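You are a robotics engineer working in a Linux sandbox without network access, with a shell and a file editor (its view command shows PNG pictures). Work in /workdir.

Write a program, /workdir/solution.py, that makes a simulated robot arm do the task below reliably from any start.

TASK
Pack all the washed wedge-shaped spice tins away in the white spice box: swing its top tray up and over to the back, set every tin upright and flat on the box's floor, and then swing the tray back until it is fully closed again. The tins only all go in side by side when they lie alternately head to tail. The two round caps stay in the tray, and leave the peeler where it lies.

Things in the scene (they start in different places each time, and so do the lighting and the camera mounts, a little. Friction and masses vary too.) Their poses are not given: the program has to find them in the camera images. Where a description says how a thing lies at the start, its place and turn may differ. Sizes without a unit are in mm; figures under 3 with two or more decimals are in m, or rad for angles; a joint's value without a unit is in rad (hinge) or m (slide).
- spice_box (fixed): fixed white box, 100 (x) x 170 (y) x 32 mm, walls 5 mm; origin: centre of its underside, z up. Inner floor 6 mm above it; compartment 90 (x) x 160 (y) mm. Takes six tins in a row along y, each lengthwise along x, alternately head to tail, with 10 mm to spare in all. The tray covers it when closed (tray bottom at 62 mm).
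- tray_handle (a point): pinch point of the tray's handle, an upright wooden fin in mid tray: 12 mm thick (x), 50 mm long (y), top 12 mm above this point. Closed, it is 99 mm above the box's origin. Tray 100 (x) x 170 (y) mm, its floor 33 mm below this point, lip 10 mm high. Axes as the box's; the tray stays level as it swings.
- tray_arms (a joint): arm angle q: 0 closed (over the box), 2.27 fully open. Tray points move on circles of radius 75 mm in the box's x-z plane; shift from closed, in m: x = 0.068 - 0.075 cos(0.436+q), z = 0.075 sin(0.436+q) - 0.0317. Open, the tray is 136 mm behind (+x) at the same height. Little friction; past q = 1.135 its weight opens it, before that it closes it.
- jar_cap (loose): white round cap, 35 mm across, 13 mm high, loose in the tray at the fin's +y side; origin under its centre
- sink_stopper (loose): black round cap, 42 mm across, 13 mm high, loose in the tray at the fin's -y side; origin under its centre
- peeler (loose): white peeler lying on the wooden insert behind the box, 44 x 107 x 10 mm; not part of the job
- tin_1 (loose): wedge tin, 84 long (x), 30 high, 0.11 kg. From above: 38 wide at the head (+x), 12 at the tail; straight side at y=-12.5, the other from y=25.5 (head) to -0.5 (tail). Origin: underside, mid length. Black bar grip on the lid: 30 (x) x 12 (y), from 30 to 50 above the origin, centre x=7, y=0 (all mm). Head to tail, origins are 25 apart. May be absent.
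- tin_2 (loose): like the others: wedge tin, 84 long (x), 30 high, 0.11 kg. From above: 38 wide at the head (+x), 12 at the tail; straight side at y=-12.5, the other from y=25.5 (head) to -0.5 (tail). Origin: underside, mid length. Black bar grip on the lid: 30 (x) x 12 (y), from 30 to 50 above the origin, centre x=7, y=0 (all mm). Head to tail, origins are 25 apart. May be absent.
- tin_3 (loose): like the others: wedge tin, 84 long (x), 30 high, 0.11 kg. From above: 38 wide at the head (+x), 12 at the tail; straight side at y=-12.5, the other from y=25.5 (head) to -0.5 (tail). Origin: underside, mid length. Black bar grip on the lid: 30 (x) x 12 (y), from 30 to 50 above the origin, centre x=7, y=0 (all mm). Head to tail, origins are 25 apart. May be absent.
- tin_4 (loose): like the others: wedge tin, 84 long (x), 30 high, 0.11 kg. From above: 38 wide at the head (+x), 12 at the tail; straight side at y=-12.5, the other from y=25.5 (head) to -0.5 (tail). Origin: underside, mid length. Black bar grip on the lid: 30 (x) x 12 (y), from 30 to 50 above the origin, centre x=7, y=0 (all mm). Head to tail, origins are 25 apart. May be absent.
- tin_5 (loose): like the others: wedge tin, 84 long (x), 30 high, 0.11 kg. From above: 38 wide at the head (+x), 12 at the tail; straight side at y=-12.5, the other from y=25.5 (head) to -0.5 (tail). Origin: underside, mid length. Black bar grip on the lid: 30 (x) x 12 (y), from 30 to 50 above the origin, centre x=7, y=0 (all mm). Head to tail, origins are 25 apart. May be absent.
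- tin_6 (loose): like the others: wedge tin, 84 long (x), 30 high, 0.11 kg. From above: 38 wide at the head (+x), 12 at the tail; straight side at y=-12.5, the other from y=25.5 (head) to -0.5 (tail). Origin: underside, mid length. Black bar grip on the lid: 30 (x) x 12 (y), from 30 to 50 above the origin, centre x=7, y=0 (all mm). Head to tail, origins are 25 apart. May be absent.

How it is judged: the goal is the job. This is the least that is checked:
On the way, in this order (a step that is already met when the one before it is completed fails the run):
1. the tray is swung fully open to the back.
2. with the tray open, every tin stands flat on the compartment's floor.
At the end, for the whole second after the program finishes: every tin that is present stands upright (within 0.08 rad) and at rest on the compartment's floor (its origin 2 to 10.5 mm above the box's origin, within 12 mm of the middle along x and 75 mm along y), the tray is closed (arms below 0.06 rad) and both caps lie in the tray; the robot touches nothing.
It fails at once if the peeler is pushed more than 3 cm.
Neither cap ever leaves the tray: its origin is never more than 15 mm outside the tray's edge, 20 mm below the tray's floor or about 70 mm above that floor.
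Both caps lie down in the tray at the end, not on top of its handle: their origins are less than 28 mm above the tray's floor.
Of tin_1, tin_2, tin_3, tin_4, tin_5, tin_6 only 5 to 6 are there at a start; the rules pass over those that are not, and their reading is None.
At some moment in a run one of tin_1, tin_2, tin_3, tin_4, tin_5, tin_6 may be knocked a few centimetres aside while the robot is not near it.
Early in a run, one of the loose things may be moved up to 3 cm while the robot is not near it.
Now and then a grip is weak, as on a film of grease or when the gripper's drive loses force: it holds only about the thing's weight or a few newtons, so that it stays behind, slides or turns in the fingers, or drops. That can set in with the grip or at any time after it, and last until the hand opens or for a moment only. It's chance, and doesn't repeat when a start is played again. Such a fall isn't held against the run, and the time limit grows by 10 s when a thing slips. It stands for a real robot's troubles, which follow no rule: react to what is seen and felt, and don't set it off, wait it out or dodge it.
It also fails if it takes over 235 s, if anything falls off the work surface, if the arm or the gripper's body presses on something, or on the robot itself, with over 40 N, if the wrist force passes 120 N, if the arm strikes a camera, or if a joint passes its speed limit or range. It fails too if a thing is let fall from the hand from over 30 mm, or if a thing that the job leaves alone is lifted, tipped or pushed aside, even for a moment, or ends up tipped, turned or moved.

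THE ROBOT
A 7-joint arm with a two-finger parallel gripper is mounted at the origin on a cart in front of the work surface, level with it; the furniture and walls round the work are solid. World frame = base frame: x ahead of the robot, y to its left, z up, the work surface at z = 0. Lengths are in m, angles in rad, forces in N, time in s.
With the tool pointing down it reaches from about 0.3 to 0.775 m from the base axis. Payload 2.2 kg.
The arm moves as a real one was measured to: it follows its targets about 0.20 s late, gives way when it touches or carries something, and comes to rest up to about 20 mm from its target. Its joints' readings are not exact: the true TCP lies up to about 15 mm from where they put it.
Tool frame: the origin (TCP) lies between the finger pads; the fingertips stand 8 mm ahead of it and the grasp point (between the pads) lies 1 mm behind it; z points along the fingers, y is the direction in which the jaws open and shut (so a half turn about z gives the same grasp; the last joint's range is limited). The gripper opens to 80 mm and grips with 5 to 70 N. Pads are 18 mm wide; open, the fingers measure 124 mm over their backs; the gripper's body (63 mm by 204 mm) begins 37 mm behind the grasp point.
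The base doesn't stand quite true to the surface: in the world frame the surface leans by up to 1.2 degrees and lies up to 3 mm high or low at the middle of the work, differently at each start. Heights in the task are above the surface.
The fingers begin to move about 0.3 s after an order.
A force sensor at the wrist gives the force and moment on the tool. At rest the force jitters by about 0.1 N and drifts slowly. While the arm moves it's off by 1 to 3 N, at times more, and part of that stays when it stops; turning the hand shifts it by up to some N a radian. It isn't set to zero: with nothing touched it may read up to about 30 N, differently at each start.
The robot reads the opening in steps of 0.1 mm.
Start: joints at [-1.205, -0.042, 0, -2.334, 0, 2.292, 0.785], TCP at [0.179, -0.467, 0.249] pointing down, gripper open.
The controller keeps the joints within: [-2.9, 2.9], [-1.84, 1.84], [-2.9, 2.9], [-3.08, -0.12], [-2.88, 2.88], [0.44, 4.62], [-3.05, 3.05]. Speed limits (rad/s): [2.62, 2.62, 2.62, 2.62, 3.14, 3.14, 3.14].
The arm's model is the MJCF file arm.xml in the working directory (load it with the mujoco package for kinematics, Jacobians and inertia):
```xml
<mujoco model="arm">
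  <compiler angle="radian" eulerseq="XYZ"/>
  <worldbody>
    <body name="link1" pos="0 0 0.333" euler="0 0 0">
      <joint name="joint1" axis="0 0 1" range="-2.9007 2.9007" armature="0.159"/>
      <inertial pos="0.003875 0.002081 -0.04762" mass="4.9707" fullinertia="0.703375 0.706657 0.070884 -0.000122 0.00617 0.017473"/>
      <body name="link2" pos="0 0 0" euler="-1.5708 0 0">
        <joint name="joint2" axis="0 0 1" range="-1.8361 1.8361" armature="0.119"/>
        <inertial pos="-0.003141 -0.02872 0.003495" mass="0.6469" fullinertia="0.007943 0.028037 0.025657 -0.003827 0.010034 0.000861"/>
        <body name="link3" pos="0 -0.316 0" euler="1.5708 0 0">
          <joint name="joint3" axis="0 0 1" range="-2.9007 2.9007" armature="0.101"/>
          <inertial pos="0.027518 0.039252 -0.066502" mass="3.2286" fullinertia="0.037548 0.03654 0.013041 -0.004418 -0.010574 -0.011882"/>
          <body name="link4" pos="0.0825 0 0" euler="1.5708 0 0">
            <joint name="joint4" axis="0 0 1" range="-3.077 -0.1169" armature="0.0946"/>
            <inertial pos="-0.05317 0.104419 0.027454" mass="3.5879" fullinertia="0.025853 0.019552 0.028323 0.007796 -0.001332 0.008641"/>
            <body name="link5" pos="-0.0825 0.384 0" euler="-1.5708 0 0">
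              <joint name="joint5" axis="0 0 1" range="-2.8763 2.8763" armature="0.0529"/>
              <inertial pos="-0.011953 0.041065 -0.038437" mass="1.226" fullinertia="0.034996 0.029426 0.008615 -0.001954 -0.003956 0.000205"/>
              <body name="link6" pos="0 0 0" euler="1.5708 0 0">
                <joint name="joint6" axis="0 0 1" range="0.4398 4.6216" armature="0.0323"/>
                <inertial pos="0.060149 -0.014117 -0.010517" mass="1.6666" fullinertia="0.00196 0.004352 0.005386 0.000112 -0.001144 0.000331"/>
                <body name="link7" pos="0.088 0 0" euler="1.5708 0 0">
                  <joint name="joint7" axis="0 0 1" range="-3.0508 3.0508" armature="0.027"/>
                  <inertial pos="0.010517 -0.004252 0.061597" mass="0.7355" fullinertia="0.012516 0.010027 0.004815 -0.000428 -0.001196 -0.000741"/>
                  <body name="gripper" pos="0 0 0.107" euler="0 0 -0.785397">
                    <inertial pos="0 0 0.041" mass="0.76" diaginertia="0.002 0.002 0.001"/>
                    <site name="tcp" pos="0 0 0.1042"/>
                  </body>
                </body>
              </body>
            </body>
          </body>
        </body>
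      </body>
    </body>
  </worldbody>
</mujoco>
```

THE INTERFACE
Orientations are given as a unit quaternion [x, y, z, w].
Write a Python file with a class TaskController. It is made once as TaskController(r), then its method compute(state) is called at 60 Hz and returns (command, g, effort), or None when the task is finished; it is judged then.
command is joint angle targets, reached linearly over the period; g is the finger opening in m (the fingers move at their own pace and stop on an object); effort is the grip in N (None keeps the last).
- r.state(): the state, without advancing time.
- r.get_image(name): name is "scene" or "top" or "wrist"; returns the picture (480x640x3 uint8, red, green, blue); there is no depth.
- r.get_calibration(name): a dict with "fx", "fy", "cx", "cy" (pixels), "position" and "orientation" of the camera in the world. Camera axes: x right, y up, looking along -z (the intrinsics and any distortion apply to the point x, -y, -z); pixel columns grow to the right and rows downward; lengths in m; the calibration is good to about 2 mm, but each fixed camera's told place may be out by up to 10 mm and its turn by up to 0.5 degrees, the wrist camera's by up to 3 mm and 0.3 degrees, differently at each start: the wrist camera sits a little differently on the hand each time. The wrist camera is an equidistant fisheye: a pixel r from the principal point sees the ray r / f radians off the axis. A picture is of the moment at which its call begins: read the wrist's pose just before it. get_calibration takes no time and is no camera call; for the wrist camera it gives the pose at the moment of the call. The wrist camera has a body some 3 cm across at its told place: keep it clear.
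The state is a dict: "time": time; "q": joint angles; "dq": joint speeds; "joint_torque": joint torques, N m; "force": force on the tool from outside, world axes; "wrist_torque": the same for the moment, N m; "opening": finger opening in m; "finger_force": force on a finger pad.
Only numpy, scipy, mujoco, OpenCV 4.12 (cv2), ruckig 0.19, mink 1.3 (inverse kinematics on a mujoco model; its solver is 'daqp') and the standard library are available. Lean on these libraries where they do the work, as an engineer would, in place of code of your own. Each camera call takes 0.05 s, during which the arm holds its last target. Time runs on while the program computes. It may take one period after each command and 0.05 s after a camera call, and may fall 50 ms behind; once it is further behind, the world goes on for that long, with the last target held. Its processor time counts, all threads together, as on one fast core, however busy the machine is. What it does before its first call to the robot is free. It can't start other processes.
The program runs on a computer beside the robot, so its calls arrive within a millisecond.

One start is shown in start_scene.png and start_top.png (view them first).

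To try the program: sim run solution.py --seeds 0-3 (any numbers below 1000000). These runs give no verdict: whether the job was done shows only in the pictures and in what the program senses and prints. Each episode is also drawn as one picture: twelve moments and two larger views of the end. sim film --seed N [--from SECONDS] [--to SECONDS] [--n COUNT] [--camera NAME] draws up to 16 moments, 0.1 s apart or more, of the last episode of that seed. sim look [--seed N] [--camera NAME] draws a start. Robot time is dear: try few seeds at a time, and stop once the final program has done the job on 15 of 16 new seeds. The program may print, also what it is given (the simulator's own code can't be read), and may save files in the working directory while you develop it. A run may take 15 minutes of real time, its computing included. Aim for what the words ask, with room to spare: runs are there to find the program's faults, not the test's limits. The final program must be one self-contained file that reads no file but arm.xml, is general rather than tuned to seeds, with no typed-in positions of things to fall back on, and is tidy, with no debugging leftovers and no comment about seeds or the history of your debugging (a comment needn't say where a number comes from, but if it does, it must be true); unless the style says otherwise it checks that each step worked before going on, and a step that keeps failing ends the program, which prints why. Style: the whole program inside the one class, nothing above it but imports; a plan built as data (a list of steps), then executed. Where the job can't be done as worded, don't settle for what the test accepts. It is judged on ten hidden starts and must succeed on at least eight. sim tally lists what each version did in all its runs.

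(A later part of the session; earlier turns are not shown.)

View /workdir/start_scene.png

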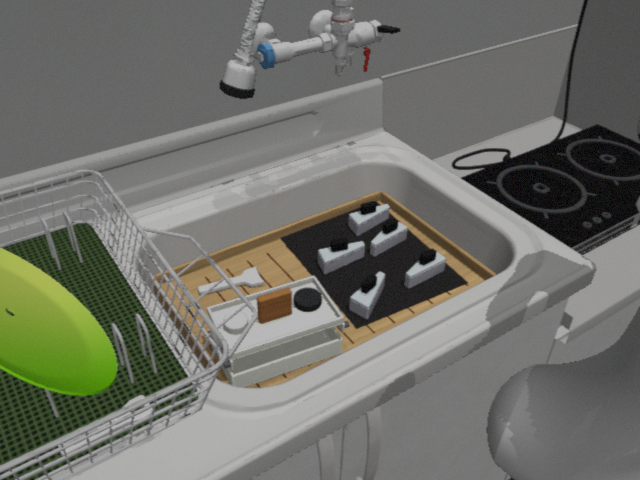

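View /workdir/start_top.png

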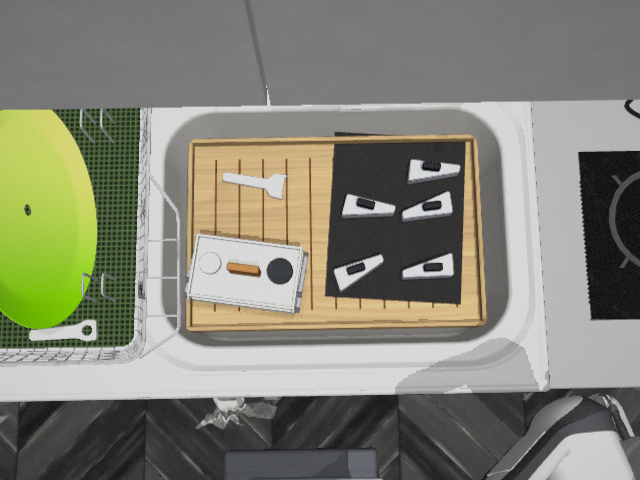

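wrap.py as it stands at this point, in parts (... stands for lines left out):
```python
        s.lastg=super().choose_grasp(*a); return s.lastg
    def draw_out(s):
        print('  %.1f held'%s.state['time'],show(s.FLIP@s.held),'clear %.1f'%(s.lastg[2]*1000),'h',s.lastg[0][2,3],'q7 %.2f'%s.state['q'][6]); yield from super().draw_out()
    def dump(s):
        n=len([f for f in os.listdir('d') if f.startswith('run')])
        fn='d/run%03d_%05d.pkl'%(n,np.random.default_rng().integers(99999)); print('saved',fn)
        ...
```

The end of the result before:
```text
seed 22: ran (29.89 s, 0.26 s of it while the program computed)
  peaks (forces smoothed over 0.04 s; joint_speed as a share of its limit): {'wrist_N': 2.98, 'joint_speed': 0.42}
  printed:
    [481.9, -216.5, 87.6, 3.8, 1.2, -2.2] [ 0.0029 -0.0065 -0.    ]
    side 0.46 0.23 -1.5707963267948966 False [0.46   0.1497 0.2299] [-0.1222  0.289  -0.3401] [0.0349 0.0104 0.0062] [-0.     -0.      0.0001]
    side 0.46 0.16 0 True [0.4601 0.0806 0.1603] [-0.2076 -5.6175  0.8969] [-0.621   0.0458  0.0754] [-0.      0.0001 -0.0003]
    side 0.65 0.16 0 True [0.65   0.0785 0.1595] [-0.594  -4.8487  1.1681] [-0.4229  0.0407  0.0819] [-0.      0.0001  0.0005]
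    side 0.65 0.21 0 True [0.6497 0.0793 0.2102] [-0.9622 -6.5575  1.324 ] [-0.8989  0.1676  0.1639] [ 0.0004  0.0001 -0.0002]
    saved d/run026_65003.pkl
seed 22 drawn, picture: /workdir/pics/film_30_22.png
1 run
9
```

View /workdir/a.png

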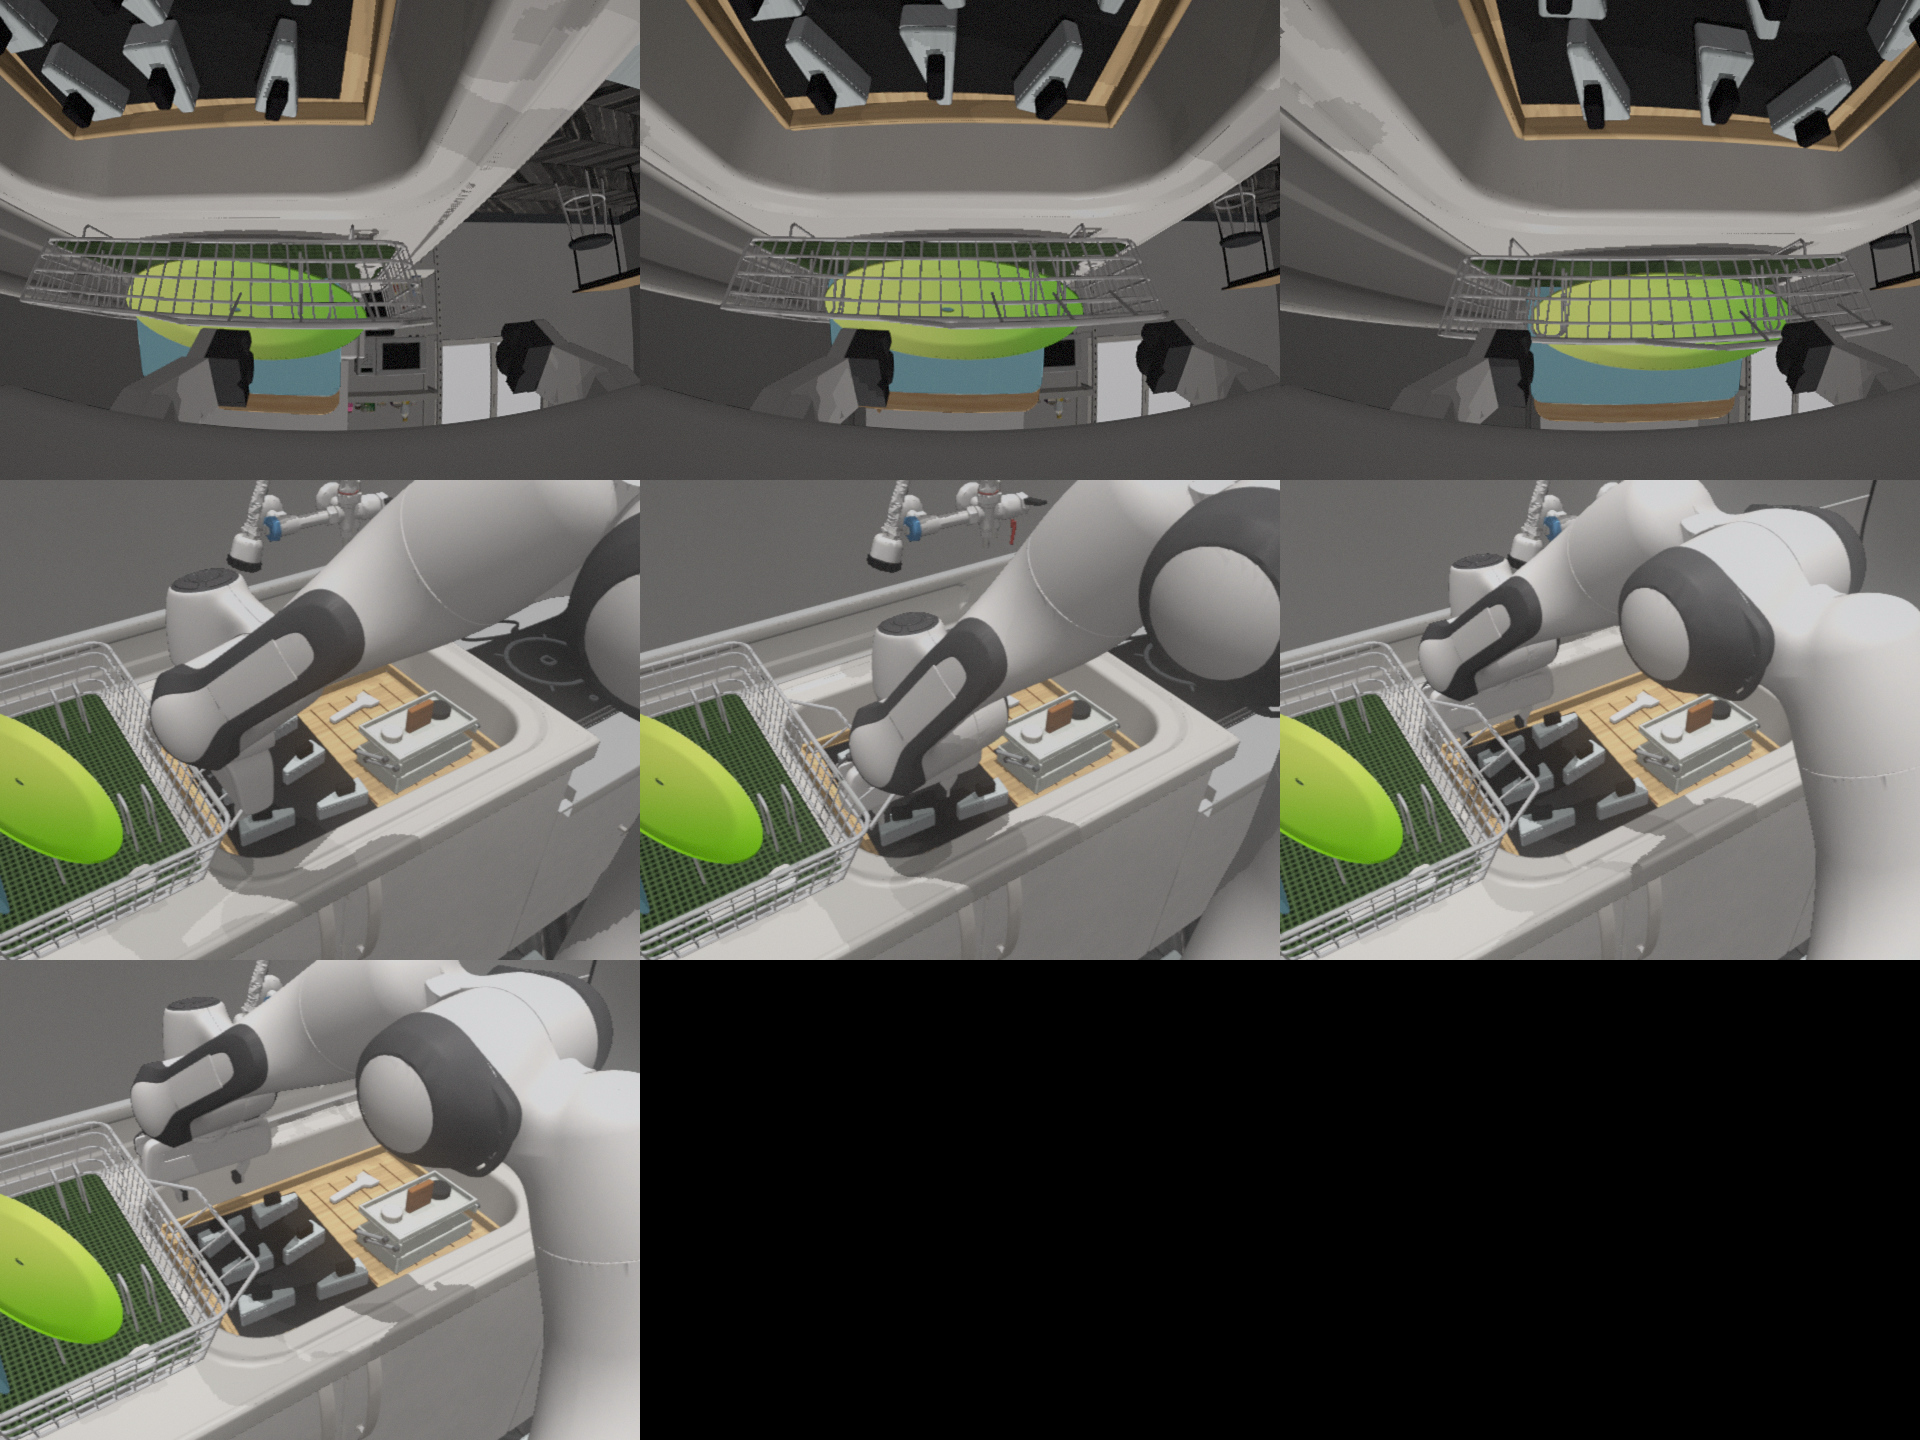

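```bash
cd /workdir; cat > slips.py <<'E'
from ov import *
for n in sys.argv[1:]:
    l,sh,f=load(n)
    t=np.array([x[0]['time'] for x in l]);op=np.array([x[0]['opening'] for x in l]);g=np.array([x[5] for x in l]);ff=np.array([x[0]['finger_force'] for x in l]);ref=np.array([x[1] for x in l])
    st=np.flatnonzero((g[1:]==0)&(g[:-1]>0))+1
    for a in st:
        b=a+np.argmax(g[a:]>0) if (g[a:]>0).any() else len(g)-1
        s=slice(a+55,b); 
        if b-a<60: continue
        lost=np.flatnonzero(op[s]<op[a+55]-.003)
        if len(lost) or ff[s].min()<35 or op[a+55]<.008:
            k=a+55+(lost[0] if len(lost) else np.argmin(ff[s]))
            print(n,'grip %.1f-%.1f'%(t[a],t[b]),'width',op[a+55].round(4),'event %.1f'%t[k],'lost' if len(lost) else 'kept','moved',((ref[k]-ref[a])[:3]*1000).round(),'ff',ff[max(a+45,k-60):k+10:10].round(1))
E
python slips.py 42438 22415 38165 64427 82806 91679 14615 42279
```

```text
42438 grip 66.4-68.9 width 0.0301 event 67.5 lost moved [ 0.  0. 31.] ff [8.  2.9 2.9 0. ]
22415 grip 49.8-52.3 width 0.03 event 51.0 lost moved [ 0.  0. 31.] ff [5.4 4.3 4.3 0. ]
22415 grip 108.5-111.0 width 0.03 event 109.7 lost moved [ 0.  0. 33.] ff [5.1 3.3 3.3 0. ]
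38165 grip 18.9-25.8 width 0.0295 event 21.6 kept moved [-42.   5.  59.] ff [45.  45.  45.  45.  45.  45.   9.7]
14615 grip 33.1-38.2 width 0.0296 event 36.2 kept moved [ 1.  0. 36.] ff [45.  45.  45.  45.  45.  45.   6.1]
14615 grip 44.8-50.0 width 0.0296 event 49.8 kept moved [ 0.  0. -1.] ff [25.1 25.1 25.1 25.1 25.1 25.1 25.1]
14615 grip 56.6-61.9 width 0.0296 event 61.7 kept moved [ 0. -0. -1.] ff [45.  28.  26.8 26.8 26.8 26.8 26.8]
```

```bash
cd /workdir; cp solution.py v1.py; python - <<'E'
from ed import *
e=Ed()
e.span('    """Opens the spice','    # The arm\'s own servo','''    """Opens the spice box's tray, packs the tins head to tail and closes the tray again.

    Things are found by colour and then measured by fitting their edges in the wrist camera's picture.
    A tin is held by the two ends of its bar, which keeps the fingers clear of its neighbours' bars. It
    is lowered into the near half of the box and pushes the row on towards the far wall, so that the hand
    never has to go to the end of the sink. A tin that stands too close to something for this grasp is
    first drawn out into the open.

    Poses are 4x4 matrices in the frame that the joint readings give. The box's frame is turned so that
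    the tins come from its -y side. Motions are generators that yield once a control period.
    """

    class Trouble(Exception):
        """A step did not work; the message says why."""

    Grasp = collections.namedtuple("Grasp", "pose opening width clearance", defaults=[0.0])

    DT = 1 / 60
    ATTEMPTS = 5

''')
e.span("    # Furniture to keep","    WEDGE = ",'''    # Furniture to keep clear of: the sink's opening (x range, y range), its rim, and the dish rack's
    # basket and overhanging handle (nearest y, lowest z).
    SINK = ((0.375, 0.77), (-0.375, 0.21))
    RIM_HEIGHT = 0.178
    RIM_ABOVE_MAT = 0.088
    RACK = ((0.170, 0.16), (0.138, 0.275))

    # Boxes round the links that can hide tins from the top camera.
    LINKS = {"link5": ((-.07, .07), (-.07, .145), (-.28, .07)), "link6": ((-.065, .15), (-.07, .1), (-.06, .07)),
             "gripper": ((-.05, .095), (-.115, .115), (-.06, .12))}

''')
e.rep("    CARRY = 0.058\n","    CARRY = 0.058\n    LOOK = 0.085\n")
e.span("        self.box = None ","        self.r = r",'''        self.box = None               # the box's pose
        self.back = 1                 # the sign of the box's x towards which the tray opens
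        self.handle_ray = None        # the top camera's picture and the handle's pixel in it
        self.top_shift = np.zeros(3)  # from the top camera's frame to the arm's
        self.mat = None               # middle of the tins' starting places
        self.count = self.SLOTS       # tins there are
        self.outside = []             # upright tins outside the box
        self.row = []                 # tins properly in the box, from the far wall on, in the box's frame
        self.misplaced = None         # a tin in, on or next to the box that is not part of the row
        self.held = None              # the held tin's pose in the tool frame

        self.plan = [
            ("survey the sink", self.survey, ()),
            ("measure the closed box", self.measure_box, ()),
            ("open the tray", self.swing_tray, (self.CLOSED, self.OPEN)),
            ("measure the open box", self.inspect_box, ()),
            *[(f"fill place {n + 1}", self.fill_place, (n,)) for n in range(self.SLOTS)],
            ("close the tray", self.swing_tray, (self.OPEN, self.CLOSED)),
        ]
''')
e.rep("        self.hold_here()\n        self.program","        self.camera = self.apply(np.linalg.inv(self.tool()), r.get_calibration(\"wrist\")[\"position\"])\n        self.hold_here()\n        self.program")
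e.span("    def execute(self):","    # ------------------------------------------------------------------ poses",'''    def execute(self):
        """Runs the plan. Each step checks its own result and raises Trouble if it did not work."""
        for name, step, arguments in self.plan:
            for attempt in range(1, self.ATTEMPTS + 1):
                try:
                    yield from step(*arguments)
                    break
                except self.Trouble as trouble:
                    print(f"{self.state['time']:.1f} s, {name}: {trouble}")
                    if attempt == self.ATTEMPTS:
                        print(f"Stopped: could not {name} in {attempt} attempts: {trouble}")
                        return
        print(f"Done: {len(self.row)} tins packed and the tray closed")

    # ------------------------------------------------------------------ steps

    def survey(self):
        """Finds the box and the tins roughly, while the arm is still out of the top camera's way."""
        yield from self.wait(0.1)
        view = self.look("top")
        fin = self.find_fin(view)
        self.handle_ray = view, fin.mean(axis=0)
        x, y, _ = self.at_height(*self.handle_ray, self.RIM_HEIGHT)
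        self.back = 1 if y > np.mean(self.SINK[1]) else -1
        self.box = self.frame(x, y, self.RIM_HEIGHT - self.RIM_ABOVE_MAT, self.fin_yaw(view, fin) + np.pi * (self.back < 0))
        self.outside = []
        self.note_from_top(view)
        if not self.SLOTS - 2 <= len(self.outside) <= self.SLOTS:
            raise self.Trouble(f"{len(self.outside)} tins seen")
        self.count = max(len(self.outside), self.SLOTS - 1)

    def measure_box(self):
        """Measures the box by its tray, and brings what the top camera sees into the arm's frame."""
        above = self.box @ self.frame(0, -0.01, 0.2, -np.pi / 2)
        yield from self.rise(0.2, blend=0.025)
        yield from self.move(self.hand(above), speed=0.35)
        view = yield from self.steady_look()
        fin = self.find_fin(view).mean(axis=0)
        guesses = [self.frame(*self.at_height(view, fin, self.RIM_HEIGHT + dz), self.heading(self.box)) @ self.frame(0, dy, -0.092)
                   for dz in np.arange(-0.03, 0.031, 0.01) for dy in (-0.004, 0, 0.004)]
        box, quality = self.best_fit(view, self.tray_shape, guesses, spread=(.02, .02, .02, .04, .04, .3))
        if quality < 0.6:
            raise self.Trouble("the tray's outline does not match the picture")
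        handle = self.apply(box, [0, 0, 0.1])
        self.box, self.top_shift = box, handle - self.at_height(*self.handle_ray, handle[2])
        self.outside = [self.on_floor(self.frame(*self.top_shift) @ tin) for tin in self.outside]
        self.mat = np.mean([tin[:3, 3] for tin in self.outside], axis=0)

    def swing_tray(self, start, end):
        tray = yield from self.see_tray(start)
        if tray is None:
            if (yield from self.see_tray(end)) is None:
                raise self.Trouble("the tray is at neither end of its swing")
            return
        trouble = self.Trouble("the tray did not reach the end of its swing")
        try:
            yield from self.lead_tray(tray @ np.linalg.inv(self.tray_shift(start)), start, end)
        except self.Trouble as cause:
            trouble = cause
        self.hold_here()
        yield from self.release(0.04)
        self.firm = True
        yield from self.rise(0.155)
        if (yield from self.see_tray(end)) is None:
            raise trouble

    def lead_tray(self, origin, start, end):
        """Pinches the handle and leads it along its arc with a yielding arm, slowly onto the stop."""
        def pinch(angle):
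            return self.hand(origin @ self.tray_shift(angle) @ self.frame(0, 0, 0.098, -np.pi / 2))

        def slipped():
            return self.state["opening"] < 0.007

        if (yield from self.move(pinch(start), speed=0.08, stop=self.force_guard(8))):
            raise self.Trouble("the fingers met something above the handle")
        yield from self.settle()
        self.firm = False
        yield from self.grip(0.012, "handle")
        angles = np.linspace(start, end + np.copysign(0.04, end - start), 40)[1:]
        for to_go, angle in reversed(list(enumerate(angles[::-1]))):
            speed = min(0.06, 0.012 + 0.006 * to_go)
            if (yield from self.move(pinch(angle), speed, blend=0.16 * speed * (to_go > 0), stop=slipped)):
                raise self.Trouble("the handle slipped from the fingers")
        yield from self.wait(0.4)

    def inspect_box(self):
        """Looks into the open box: renews its pose, the row, and the list of tins outside it."""
        yield from self.rise(0.13, blend=0.03)
        self.opening = 0.08
        yield from self.travel(self.box @ self.frame(0, 0, 0.16, -np.pi / 2))
        view = yield from self.steady_look()
        guesses = [self.box @ self.frame(dx, dy) for dx, dy in ((0, 0), (.003, 0), (-.003, 0), (0, .003), (0, -.003))]
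        box, quality = self.best_fit(view, self.box_shape, guesses, (.01, .01, .003, .004, .004, .02), self.in_row(self.row))
        if quality < 0.5:
            raise self.Trouble("the box's outline does not match the picture")
        self.box = box
        self.read_row(view)
        self.note_from_top(self.look("top"))
        self.misplaced = self.find_misplaced(view) if len(self.row) + len(self.outside) < self.count else None

    def fill_place(self, place):
        def filled():
            return self.misplaced is None and (len(self.row) > place or len(self.row) >= self.count and not self.outside)

        if filled():
            return
        trouble = self.Trouble("the tin is not in its place in the row")
        try:
            yield from self.pack_one()
        except self.Trouble as cause:
            trouble = cause
            yield from self.recover()
        yield from self.inspect_box()
        if not filled():
            raise trouble

    # ------------------------------------------------------------------ handling a tin

    def pack_one(self):
        """Adds a tin to the row; but first deals with a misplaced tin, or with a row that leaves no room."""
        row = self.row
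        low, high = self.gap(row)
        if self.misplaced is not None:
            tin = self.misplaced
        elif high - low < 0.004:
            tin, row = self.box @ row[-1], row[:-1]
        elif self.outside:
            tin = min(self.outside, key=lambda t: self.pick_cost(t, len(row)))
        else:
            tin = yield from self.search_mat()
        for _ in range(3):
            grasp = yield from self.take_hold(tin, len(row))
            if grasp.width > 0.02:
                break
            tin = yield from self.draw_out(len(row))
        else:
            raise self.Trouble("the tin cannot be brought into the open")
        yield from self.lift()
        self.check_held((yield from self.steady_look(0.3)))
        yield from self.insert(row)

    def take_hold(self, tin, place):
        """Looks for the tin where it is expected and grips its bar. Returns the grasp."""
        tin = self.resting(tin)
        grasp = self.choose_grasp(tin, place)
        yield from self.travel(tin @ grasp.pose @ self.frame(z=self.LOOK))
        view = yield from self.steady_look()
        tin = self.resting(self.find_again(view, tin))
        self.outside = [other for other in self.outside if not self.overlap(tin, other)]
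        planned, grasp = self.pose_of(self.target()) @ self.FLIP, self.choose_grasp(tin, place)
        self.opening = grasp.opening
        if Rotation.from_matrix(planned[:3, :3].T @ (tin @ grasp.pose)[:3, :3]).magnitude() > 0.3:
            yield from self.travel(tin @ grasp.pose @ self.frame(z=self.LOOK))
        yield from self.move(self.hand(tin @ grasp.pose @ self.frame(z=0.03)), speed=0.2, stop=self.force_guard(12))
        view = yield from self.steady_look()
        tin, quality = self.fit(view, self.tin_shape, tin, 7, (.01, .01, .005, .03, .03, .2))
        if quality < 0.4:
            raise self.Trouble("the tin's outline does not match the picture")
        goal = self.hand(self.resting(tin) @ grasp.pose)
        if (yield from self.descend(goal, 0.08)) and self.tool()[2, 3] > goal[2] + 0.006:
            raise self.Trouble("the hand met something above the tin")
        yield from self.settle()
        held = np.linalg.inv(self.tool()) @ tin
        yield from self.grip(grasp.width, "tin's bar")
        held[1, 3] -= self.apply(held, self.BAR)[1]
        self.held = held
        self.measure_held(self.look(), 6, (.003, .003, .0007, .007, .007, .1))
        return grasp

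    def draw_out(self, place):
        """Moves the held tin, just off the mat if there is a way, to where it can be taken lengthwise."""
        tin = self.tool() @ self.held
        spot, way_is_free = self.free_spot(tin, place, drawn=True)
        if way_is_free:
            start = self.target() + [0, 0, 0.003, 0, 0, 0]
            yield from self.move(start, speed=0.05, blend=0.001)
            yield from self.move(start + [*(spot - tin)[:3, 3], 0, 0, 0], speed=0.12, stop=self.force_guard(12))
            yield from self.wait(0.1)
            yield from self.descend(self.target() - [0, 0, 0.006, 0, 0, 0], 0.02, creep=0.006)
            yield from self.release(0.03)
        else:
            spot = yield from self.put_down(place)
        yield from self.rise(0.13)
        self.opening = 0.06
        return spot

    def lift(self):
        """Raises the held tin to carrying height, first sliding it out from under the tray and its arms."""
        corners = self.apply(np.linalg.inv(self.box) @ self.tool() @ self.held, self.tin_corners)
        covered = (np.abs(self.back * corners[:, 0] - 0.103) < 0.092) & (corners[:, 1] > -0.105)
        if covered.any() and corners[:, 1].mean() < -0.09:
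            shift = self.box[:3, :3] @ [0, -0.105 - corners[covered, 1].max(), 0.003]
            yield from self.move(self.target() + [*shift, 0, 0, 0], speed=0.06)
        yield from self.move(self.target() + [0, 0, max(self.CARRY - corners[:, 2].min(), 0), 0, 0, 0], speed=0.12)

    def insert(self, row):
        """Carries the held tin to the box, lowers it beside the row and pushes the row on."""
        place = len(row)
        low, high = self.gap(row)
        front = min(0.0675 - self.PITCH * place, -0.0075)
        entry = max(high - 0.010, (low + high) / 2) if row else front

        def at(y, z):
            return self.hand(self.box @ self.frame(0, y, z, self.row_yaw(place)) @ np.linalg.inv(self.held) @ self.FLIP)

        def dropped():
            return self.state["opening"] < 0.025

        def measure():
            view = yield from self.steady_look()
            self.check_held(view)
            blockers = self.in_row(row) + [(view["tool"] @ self.held, self.tin_shape["solids"])]
            box, quality = self.fit(view, self.box_shape, self.box, 5, (.01, .01, .001, .001, .001, .01), blockers)
            if quality > 0.4:
                self.box = box

        side = self.apply(np.linalg.inv(self.box), self.tool()[:3, 3])[1]
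        if side < -0.09:
            yield from self.move(at(np.clip(side, -0.17, -0.14), self.CARRY), speed=0.22, blend=0.03)
        yield from self.move(at(entry, self.CARRY), speed=0.22)
        yield from measure()
        if (yield from self.move(at(entry, 0.040), speed=0.06, stop=self.force_guard(5))):
            raise self.Trouble("the tin met something above the box")
        yield from measure()
        yield from self.move(at(entry, 0.039), speed=0.06)
        yield from self.descend(at(entry, self.FLOOR - 0.003), 0.05, stop=dropped)
        bottom = (np.linalg.inv(self.box) @ self.tool() @ self.held)[2, 3]
        if dropped():
            raise self.Trouble("the tin slipped from the fingers")
        if bottom > self.FLOOR + 0.007:
            raise self.Trouble("the tin met something on its way down")
        if 0 < place < self.SLOTS - 1:
            skim = max(bottom, self.FLOOR) + 0.001
            yield from self.move(at(entry, skim), speed=0.05)
            yield from self.wait(0.15)
            blocked = self.force_guard(8, self.box[:3, 1])
            if not (yield from self.move(at(front - 0.004, skim), speed=0.04, blend=0.003, stop=blocked)):
                yield from self.move(at(front + 0.001, skim), speed=0.012, stop=blocked)
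            yield from self.wait(0.15)
            self.hold_here()
        yield from self.release(0.048)

    def put_down(self, place):
        """Carries the held tin to a free spot of the mat and sets it down. Returns the spot."""
        yield from self.lift()
        spot, _ = self.free_spot(self.tool() @ self.held, place, drawn=False)
        hand = spot @ np.linalg.inv(self.held) @ self.FLIP
        if self.in_box(self.tool() @ self.held):
            out = self.box[:3, :3] @ [0, -0.14 - self.apply(np.linalg.inv(self.box), self.target()[:3])[1], 0]
            yield from self.move(self.target() + [*out, 0, 0, 0], speed=0.2, blend=0.03)
        yield from self.move(self.hand(self.frame(z=self.CARRY) @ hand), speed=0.2)
        yield from self.settle()
        yield from self.descend(self.hand(self.frame(z=-0.004) @ hand), 0.06, creep=0.02)
        yield from self.release(0.05)
        return spot

    def recover(self):
        """Empties the hand, and notes where the tins below it stand now."""
        if self.held is not None:
            yield from self.close_fingers()
            if self.state["opening"] > 0.004:
                yield from self.put_down(len(self.row))
            self.held = None
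        yield from self.rise(0.13, blend=0.0)
        self.opening = 0.08
        if self.apply(np.linalg.inv(self.box), self.tool()[:3, 3])[1] < -0.11:
            yield from self.wait(0.5)
            self.note_tins((yield from self.steady_look()), self.tool(), (0.1, 0.1))

    def measure_held(self, view, reach, spread):
        tin, quality = self.fit(view, self.tin_shape, view["tool"] @ self.held, reach, spread)
        if quality > 0.4:
            self.held = np.linalg.inv(view["tool"]) @ tin
        return quality > 0.4

    def check_held(self, view):
        if self.state["opening"] < 0.025:
            raise self.Trouble("the tin slipped from the fingers")
        before = self.apply(self.held, self.tin_corners)
        seen = self.measure_held(view, 4, (.005, .005, .002, .02, .02, .1))
        if not seen or np.abs(self.apply(self.held, self.tin_corners) - before).max() > 0.004:
            raise self.Trouble("the tin shifted in the fingers")

    def search_mat(self):
        """Looks over the mat with the wrist camera for a tin that the top camera did not make out."""
        middle = self.on_floor(self.frame(*self.mat, self.heading(self.box)))
        for shift in (0.0, 0.06):
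            yield from self.travel(middle @ self.frame(0, shift, 0.2, -np.pi / 2))
            view = yield from self.steady_look()
            tins = self.note_tins(view, middle, (0.16, 0.15))
            tins = tins or [t for t in self.find_tins(view, middle, (0.16, 0.15), self.any_attitude, pitch=0.005) if not self.in_box(t)]
            if tins:
                return tins[0]
        raise self.Trouble("a tin is missing")

    # ------------------------------------------------------------------ planning

    def row_yaw(self, place):
        """The first tin has its straight side to the far wall; the others follow head to tail."""
        return np.pi * (place % 2 == 0)

    def gap(self, row):
        """The range of y in which the next tin's origin fits between the near wall and the row."""
        outline = self.apply(self.frame(yaw=self.row_yaw(len(row))), self.tin_corners[:4])
        low = -0.08 - outline[:, 1].min()
        if not row:
            return low, 0.08 - outline[:, 1].max()
        facing = [[0, 1], [3, 2]][len(row) % 2]
        ours, theirs = outline[facing], self.apply(row[-1], self.tin_corners[facing])
        return low, np.min(np.polyval(np.polyfit(theirs[:, 0], theirs[:, 1], 1), ours[:, 0]) - ours[:, 1])

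    def tray_shift(self, angle):
        return self.frame(self.back * (0.068 - 0.075 * np.cos(0.436 + angle)), 0, 0.075 * np.sin(0.436 + angle) - 0.0317)

    def in_box(self, tin):
        return np.all(np.abs(self.apply(np.linalg.inv(self.box) @ tin, self.BAR)[:2]) < (0.05, 0.085))

    def in_row(self, row):
        return [(self.box @ tin, self.tin_shape["solids"]) for tin in row]

    def things(self, apart_from=None):
        """The box with its open tray, and the tins, as (pose, solids)."""
        tins = self.in_row(self.row) + [(tin, self.tin_shape["solids"]) for tin in self.outside]
        tins = [tin for tin in tins if apart_from is None or not self.overlap(apart_from, tin[0])]
        return tins + [(self.box @ self.frame(yaw=np.pi * (self.back < 0)), self.open_box)]

    def clearance(self, points, obstacles):
        """The least distance from each set of points to the obstacles; negative if one is inside."""
        return np.min([(self.apply(np.linalg.inv(pose), points) @ planes[:, :3].T + planes[:, 3]).max(axis=-1).min(axis=-1)
                       for pose, solids in obstacles for planes in solids], axis=0)

    def hand_room(self, tin, grasp, things, shifts=np.zeros((1, 3))):
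        """The hand's clearance at a grasp and on its way there, for each shift of the tin."""
        hand = tin @ grasp.pose @ self.FLIP
        points = self.apply(hand, self.hand_points(grasp.opening)) + shifts[:, None]
        floor = self.box[:3, 3] if self.in_box(tin) else self.apply(tin, self.tin_corners[:4]).mean(axis=0)
        sink = self.level(self.frame(*floor)) @ self.frame(-floor[0], -floor[1])
        swept = np.concatenate([points - d * hand[:3, 2] for d in np.linspace(0, self.LOOK, 5)], axis=1)
        return np.minimum(self.clearance(points, things + [(sink, self.sink)]), self.clearance(swept, [(np.eye(4), self.rack)]))

    def grasps(self, tin, place):
        """The grasps for a tin, best first, with z pointing up out of the hand.

        The lengthwise ones leave the camera on the box's near side when the tin is turned into its place.
        Those across the bar, with the hand upright or leaning, only serve to draw a tin out.
        """
        for height, opening in ((0.046, 0.05), (0.0505, 0.044)):
            yield self.Grasp(self.frame(self.BAR[0], 0, height, self.row_yaw(place) - np.pi / 2), opening, 0.030)
        nearest = np.pi * (np.sin(self.heading(tin) - self.heading(self.box)) > 0)
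        for yaw, lean in itertools.product((nearest, nearest + np.pi), (0, 0.25, -0.25, 0.45, -0.45)):
            leaning = self.posed(Rotation.from_euler("y", lean).as_matrix(), 0)
            yield self.Grasp(self.frame(self.BAR[0], 0, 0.046, yaw) @ leaning, 0.03, 0.012)

    def roomy_grasp(self, tin, place):
        """The first grasp that leaves the hand room, or else the roomiest."""
        things, rated = self.things(apart_from=tin), []
        for grasp in self.grasps(tin, place):
            rated.append(grasp._replace(clearance=self.hand_room(tin, grasp, things)[0]))
            if rated[-1].clearance > -0.001:
                break
        return max(rated, key=lambda grasp: grasp.clearance)

    def choose_grasp(self, tin, place):
        if self.lean(tin) > 0.7:
            raise self.Trouble("a tin lies on its side, and this program cannot stand it up")
        grasp = self.roomy_grasp(tin, place)
        if grasp.clearance < -0.008:
            raise self.Trouble("there is no room for the hand at the tin")
        return grasp

    def pick_cost(self, tin, place):
        """Tins near the box's entrance go first, so that few are passed over; awkward ones go last."""
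        grasp, entrance = self.roomy_grasp(tin, place), self.box @ self.frame(0, -0.15, 0, -np.pi / 2)
        lengthwise = tin @ next(self.grasps(tin, place)).pose
        turn = abs(np.subtract(*(self.hand(pose, self.wrist_middle(pose))[3] for pose in (lengthwise, entrance))))
        awkward = (grasp.width < 0.02) + (grasp.clearance < -0.001)
        return np.linalg.norm((tin - entrance)[:2, 3]) + 0.1 * turn + awkward

    def free_spot(self, tin, place, drawn):
        """The nearest spot on the mat with room for the tin and a lengthwise grasp, and whether it has all that.

        If the tin is to be drawn there, the straight way must be free too.
        """
        tin = self.on_floor(tin)
        spots = self.mat[:2] + np.array(list(itertools.product(np.linspace(-0.1, 0.1, 15), np.linspace(-0.07, 0.07, 11))))
        shifts = np.array([self.on_floor(self.frame(*spot))[:3, 3] for spot in spots]) - tin[:3, 3]
        things, outline = self.things(), self.apply(tin, self.tin_shape["points"][::5])
        lack = np.minimum(self.clearance(outline + shifts[:, None], things) - 0.008,
                          self.hand_room(tin, next(self.grasps(tin, place)), things, shifts) - 0.004)
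        if drawn:
            in_the_way = things[:-1] + [(self.box, self.box_shape["solids"])]
            for part in np.linspace(0.2, 0.9, 8):
                lack = np.minimum(lack, self.clearance(outline + part * shifts[:, None], in_the_way) + 0.001)
        best = np.argmax(np.minimum(lack, 0) - 0.005 * np.linalg.norm(shifts, axis=1))
        return self.frame(*shifts[best]) @ tin, lack[best] > -0.001

''')
e.rep('''    def resting(self, tin):''','''    def on_floor(self, pose):
        """The pose stood upright on the plane that the box stands on."""
        result = self.level(pose)
        result[2, 3] -= self.apply(np.linalg.inv(self.box), result[:3, 3])[2]
        return result

    def resting(self, tin):''')
e.span("    def hand(self, pose","        lean = np.array([-up",'''    def hand(self, pose, near=None):
        """The coordinates that put the tool at a pose whose z axis points up out of the hand.

        The yaw is the one near the given or present yaw; for a long turn, the one the last joint can reach.
        """
        up = pose[:3, 2]
''')
e.span("        near = self.target()[3] if near is None","        return np.r_[pose[:3, 3], near",'''        if near is None:
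            near = self.target()[3]
            if abs(self.wrap(yaw - near)) > 0.5 or abs(near - self.wrist_middle(pose)) > np.pi + 0.3:
                near = self.wrist_middle(pose)
''')
e.rep("self.hand(self.tool(), flip=False, near=self.ref.current_position[3])","self.hand(self.tool() @ self.FLIP, near=self.ref.current_position[3])")
e.rep("abs(remaining[3]) < 10 * blend:","abs(remaining[3]) < 10 * blend:")
e.rep("self.apply(self.box, [0.01, -0.15, 0])","self.apply(self.box, [0, -0.15, 0])")
e.span("    def rise(self","    def descend(",'''    def rise(self, height, blend=0.01):
        """Backs the hand out along its own axis to at least this height above the box's origin."""
        target = self.target()
        axis, short = self.pose_of(target)[:3, 2], self.box[2, 3] + height - target[2]
        if short > blend:
            yield from self.move(target + [*(axis * short / axis[2]), 0, 0, 0], speed=0.2, blend=blend)

''')
e.rep("        if (yield from self.move(target + [0, 0, creep, 0, 0, 0], speed, blend=0.003, stop=halt)):","""        way = self.target()[:3] - target[:3]
        near = target + [*(way * min(creep / np.linalg.norm(way), 1)), 0, 0, 0]
        if (yield from self.move(near, speed, blend=0.003, stop=halt)):""")
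e.rep('''    def grip(self):
''','''    def grip(self, width, thing):
        """Grips a thing of this width. A grip that feels weak is let go and taken anew."""
        opening = self.opening
        for _ in range(3):
            yield from self.close_fingers()
            between = abs(self.state["opening"] - width) < 0.004
            if between and self.state["finger_force"] > self.GRIP / 3:
                return
            yield from self.release(opening)
            if not between:
                raise self.Trouble(f"the {thing} is not between the fingers")
        raise self.Trouble(f"the grip on the {thing} stays weak")

    def close_fingers(self):
''')
e.rep("self.box_obstacles = [self.solid(s) for s in walls + tray + [arms]]","self.open_box = [self.solid(s) for s in walls + tray + arms]")
e.span("        arms = [(x, y, z)","        tray = [prism",'''        arm = ((.015, 0), (.015, .034), (.088, .072), (.125, .072), (.125, 0))
        arms = [[(x, side * y, z) for y in (.085, .098) for x, z in arm] for side in (-1, 1)]
''')
e.rep('''        self.sink_obstacles = [self.solid(prism(rim, 0, self.RIM_ABOVE_MAT)) for rim in rims]
''','''        self.sink = [self.solid(prism(rim, 0, self.RIM_ABOVE_MAT)) for rim in rims]
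        self.rack = [self.solid(prism(rect(2, .4, 0, y + .2), z, .32)) for y, z in self.RACK]
        self.links = {name: [self.solid(list(itertools.product(*ranges)))] for name, ranges in self.LINKS.items()}
''')
e.span('        """Points on the fingers and the under',"    # ------------------------------------------------------------------ cameras",'''        """Points on the fingers, the gripper's body, the camera and the wrist, in the tool frame."""
        body = list(itertools.product(np.linspace(-.0315, .0315, 5), np.linspace(-.102, .102, 19), [-.038]))
        body += list(itertools.product((-.0315, .0315), (-.102, .102), (-.07, -.104)))
        wrist = [(.05 * np.cos(a), .05 * np.sin(a), z) for a in np.arange(12) * np.pi / 6 for z in (-.11, -.15)]
        camera = list(self.camera + list(itertools.product((-.018, .018), repeat=3)))
        return np.array(body + wrist + camera + self.finger_corners(opening, -1) + self.finger_corners(opening, 1))

''')
e.span('        if name == "top" and self.top_shift','        red, green, blue = cv2.split(image)','''        if name == "wrist":
            hand = [self.finger_corners(self.state["opening"], side, 0.003) for side in (-1, 1)]
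            blockers = [(tool, [self.solid(part) for part in hand + [self.prism(self.rectangle(.042, .21), -.07, -.04)]])]
        else:
            pose[:3, 3] += self.top_shift
            blockers = [(self.posed(self.data.body(link).xmat.reshape(3, 3), self.data.body(link).xpos), solids)
                        for link, solids in self.links.items()]
''')
e.rep('"blockers": [(tool, [self.solid(part) for part in hand])], "grey"','"blockers": blockers, "grey"')
e.rep('''                    best, best_score = np.argwhere(patch)[:, ::-1].astype(float), score
''','''                    best, best_score = np.argwhere(patch)[:, ::-1].astype(float), score
        if best is None:
            raise self.Trouble("the tray's handle is not to be seen")
''')
e.rep("self.frame(0, -0.004, 0.155, -np.pi / 2)","self.frame(0, 0, 0.155, -np.pi / 2)")
e.span("    def find_tin_near(","    @staticmethod\n    def short_dark",'''    def note_tins(self, view, centre, reach):
        """Renews the list of upright tins outside the box, within reach (x, y) of a pose. Returns those seen.

        Tins that this picture could not show are remembered, unless one seen nearby accounts for them.
        """
        area = self.on_floor(self.frame(*centre[:3, 3]))
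        seen = [tin for tin in self.find_tins(view, area, reach, self.upright, tries=24) if not self.in_box(tin)]
        new = [tin for tin in seen if not any(self.overlap(tin, old) for old in self.outside)]
        unseen = [old for old in self.outside if not any(self.overlap(tin, old) for tin in seen) and not (
            np.all(np.abs((old - area)[:2, 3]) < np.subtract(reach, 0.012))
            and self.visible(view, self.apply(old, self.faces[0]["outside"])).all())]
        for tin in new:
            if unseen and len(seen) + len(unseen) + len(self.row) > self.count:
                distances = [np.linalg.norm((tin - old)[:2, 3]) for old in unseen]
                if min(distances) < 0.08:
                    del unseen[np.argmin(distances)]
        self.outside = seen + unseen
        return seen

    def note_from_top(self, view):
        """Renews the list of tins from the top camera's picture of the sink beside the box."""
        (near, far), (right, left) = self.SINK
        ends = self.box[1, 3] - 0.08 * self.back, right + 0.05 if self.back > 0 else left - 0.05
        self.note_tins(view, self.frame((near + far) / 2, np.mean(ends)), ((far - near) / 2 - 0.02, np.ptp(ends) / 2))

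    def find_again(self, view, expected):
        """Finds a tin in the wrist camera's picture, where it was expected or near there."""
        def distance(tin):
            return np.linalg.norm((self.apply(tin, self.BAR) - self.apply(expected, self.BAR))[:2])

        area = self.on_floor(self.frame(*self.apply(expected, self.BAR)))
        if self.in_box(expected) or self.lean(expected) > 0.14:
            tin, quality = self.fit(view, self.tin_shape, expected, 6, (.01, .01, .005, .05, .05, .2))
            tins = [tin] if quality > 0.55 else []
        else:
            tins = [tin for tin in self.note_tins(view, area, (0.1, 0.1)) if distance(tin) < 0.08]
        tins = tins or self.find_tins(view, area, (0.02, 0.02), self.any_attitude, (0, 0.014, 0.028), tries=24)[:1]
        if not tins:
            raise self.Trouble("the tin is not where it was seen")
        return min(tins, key=distance)

''')
e.rep("if len(self.others(tin, self.outside)) == len(self.outside)), None)","if not any(self.overlap(tin, other) for other in self.outside)), None)")
e.save()
e=Ed('wrap.py')
e.span("    def choose_grasp","    def dump(s)","""    def take_hold(s,*a):
        g=yield from super().take_hold(*a)
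        print('  %.1f held'%s.state['time'],show(s.FLIP@s.held),'clear %.1f'%(g.clearance*1000),'h %.4f w %.3f'%(g.pose[2,3],g.width),'q3 %.2f q7 %.2f'%tuple(s.state['q'][[2,6]]),'at',s.target().round(2),'out',len(s.outside)); return g
""")
e.save()
E
cat > t5.py <<'E'
from ov import *
import time
def run(g):
    for _ in g: pass
ims=[]
for n in sys.argv[1:]:
    l,sh,f=load(n); c,view=mk(C); view(sh[0]); t=time.time(); run(c.survey()); c.mat=np.mean([T[:3,3] for T in c.outside],0)
    print(n,c.back,len(c.outside),round(time.time()-t,2))
    if c.back<0:
      for T in list(c.outside):
        t=time.time(); g=c.roomy_grasp(T,0); print('   ',show(T)[:4],g.width,round(g.clearance*1000,1),c.hand(T@g.pose)[3:].round(2),round(time.time()-t,3))
      v=view(sh[2]) if sh[2]['name']=='top' else None
      if v:
        im=np.uint8(v['image'])[...,::-1].copy(); P=np.array([(x,y,.12) for x in np.arange(.3,.8,.008) for y in np.arange(-.4,.25,.008)])
        for u in c.project(v,P[~c.visible(v,P)]): cv2.circle(im,tuple(np.int32(u)),1,(0,0,255))
        ims.append(im); c.note_from_top(v); print('  again',len(c.outside))
if ims: cv2.imwrite('a.png',np.hstack(ims))
E
python t5.py 58299 88143 96331 55295 56356
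```

View /workdir/a.png

```text
Traceback (most recent call last):
  File "/workdir/t5.py", line 1, in <module>
    from ov import *
  File "/workdir/ov.py", line 3, in <module>
    c,view=mk(C)
           ~~^^^
  File "/workdir/dev.py", line 9, in mk
    f=Fake(); c=C(f)
                ~^^^
  File "/workdir/solution.py", line 102, in __init__
    self.camera = self.apply(np.linalg.inv(self.tool()), r.get_calibration("wrist")["position"])
                                                         ~~~~~~~~~~~~~~~~~^^^^^^^^^
  File "/workdir/dev.py", line 6, in get_calibration
    def get_calibration(s,n): return s.sh['c']
                                     ^^^^
AttributeError: 'Fake' object has no attribute 'sh'
```

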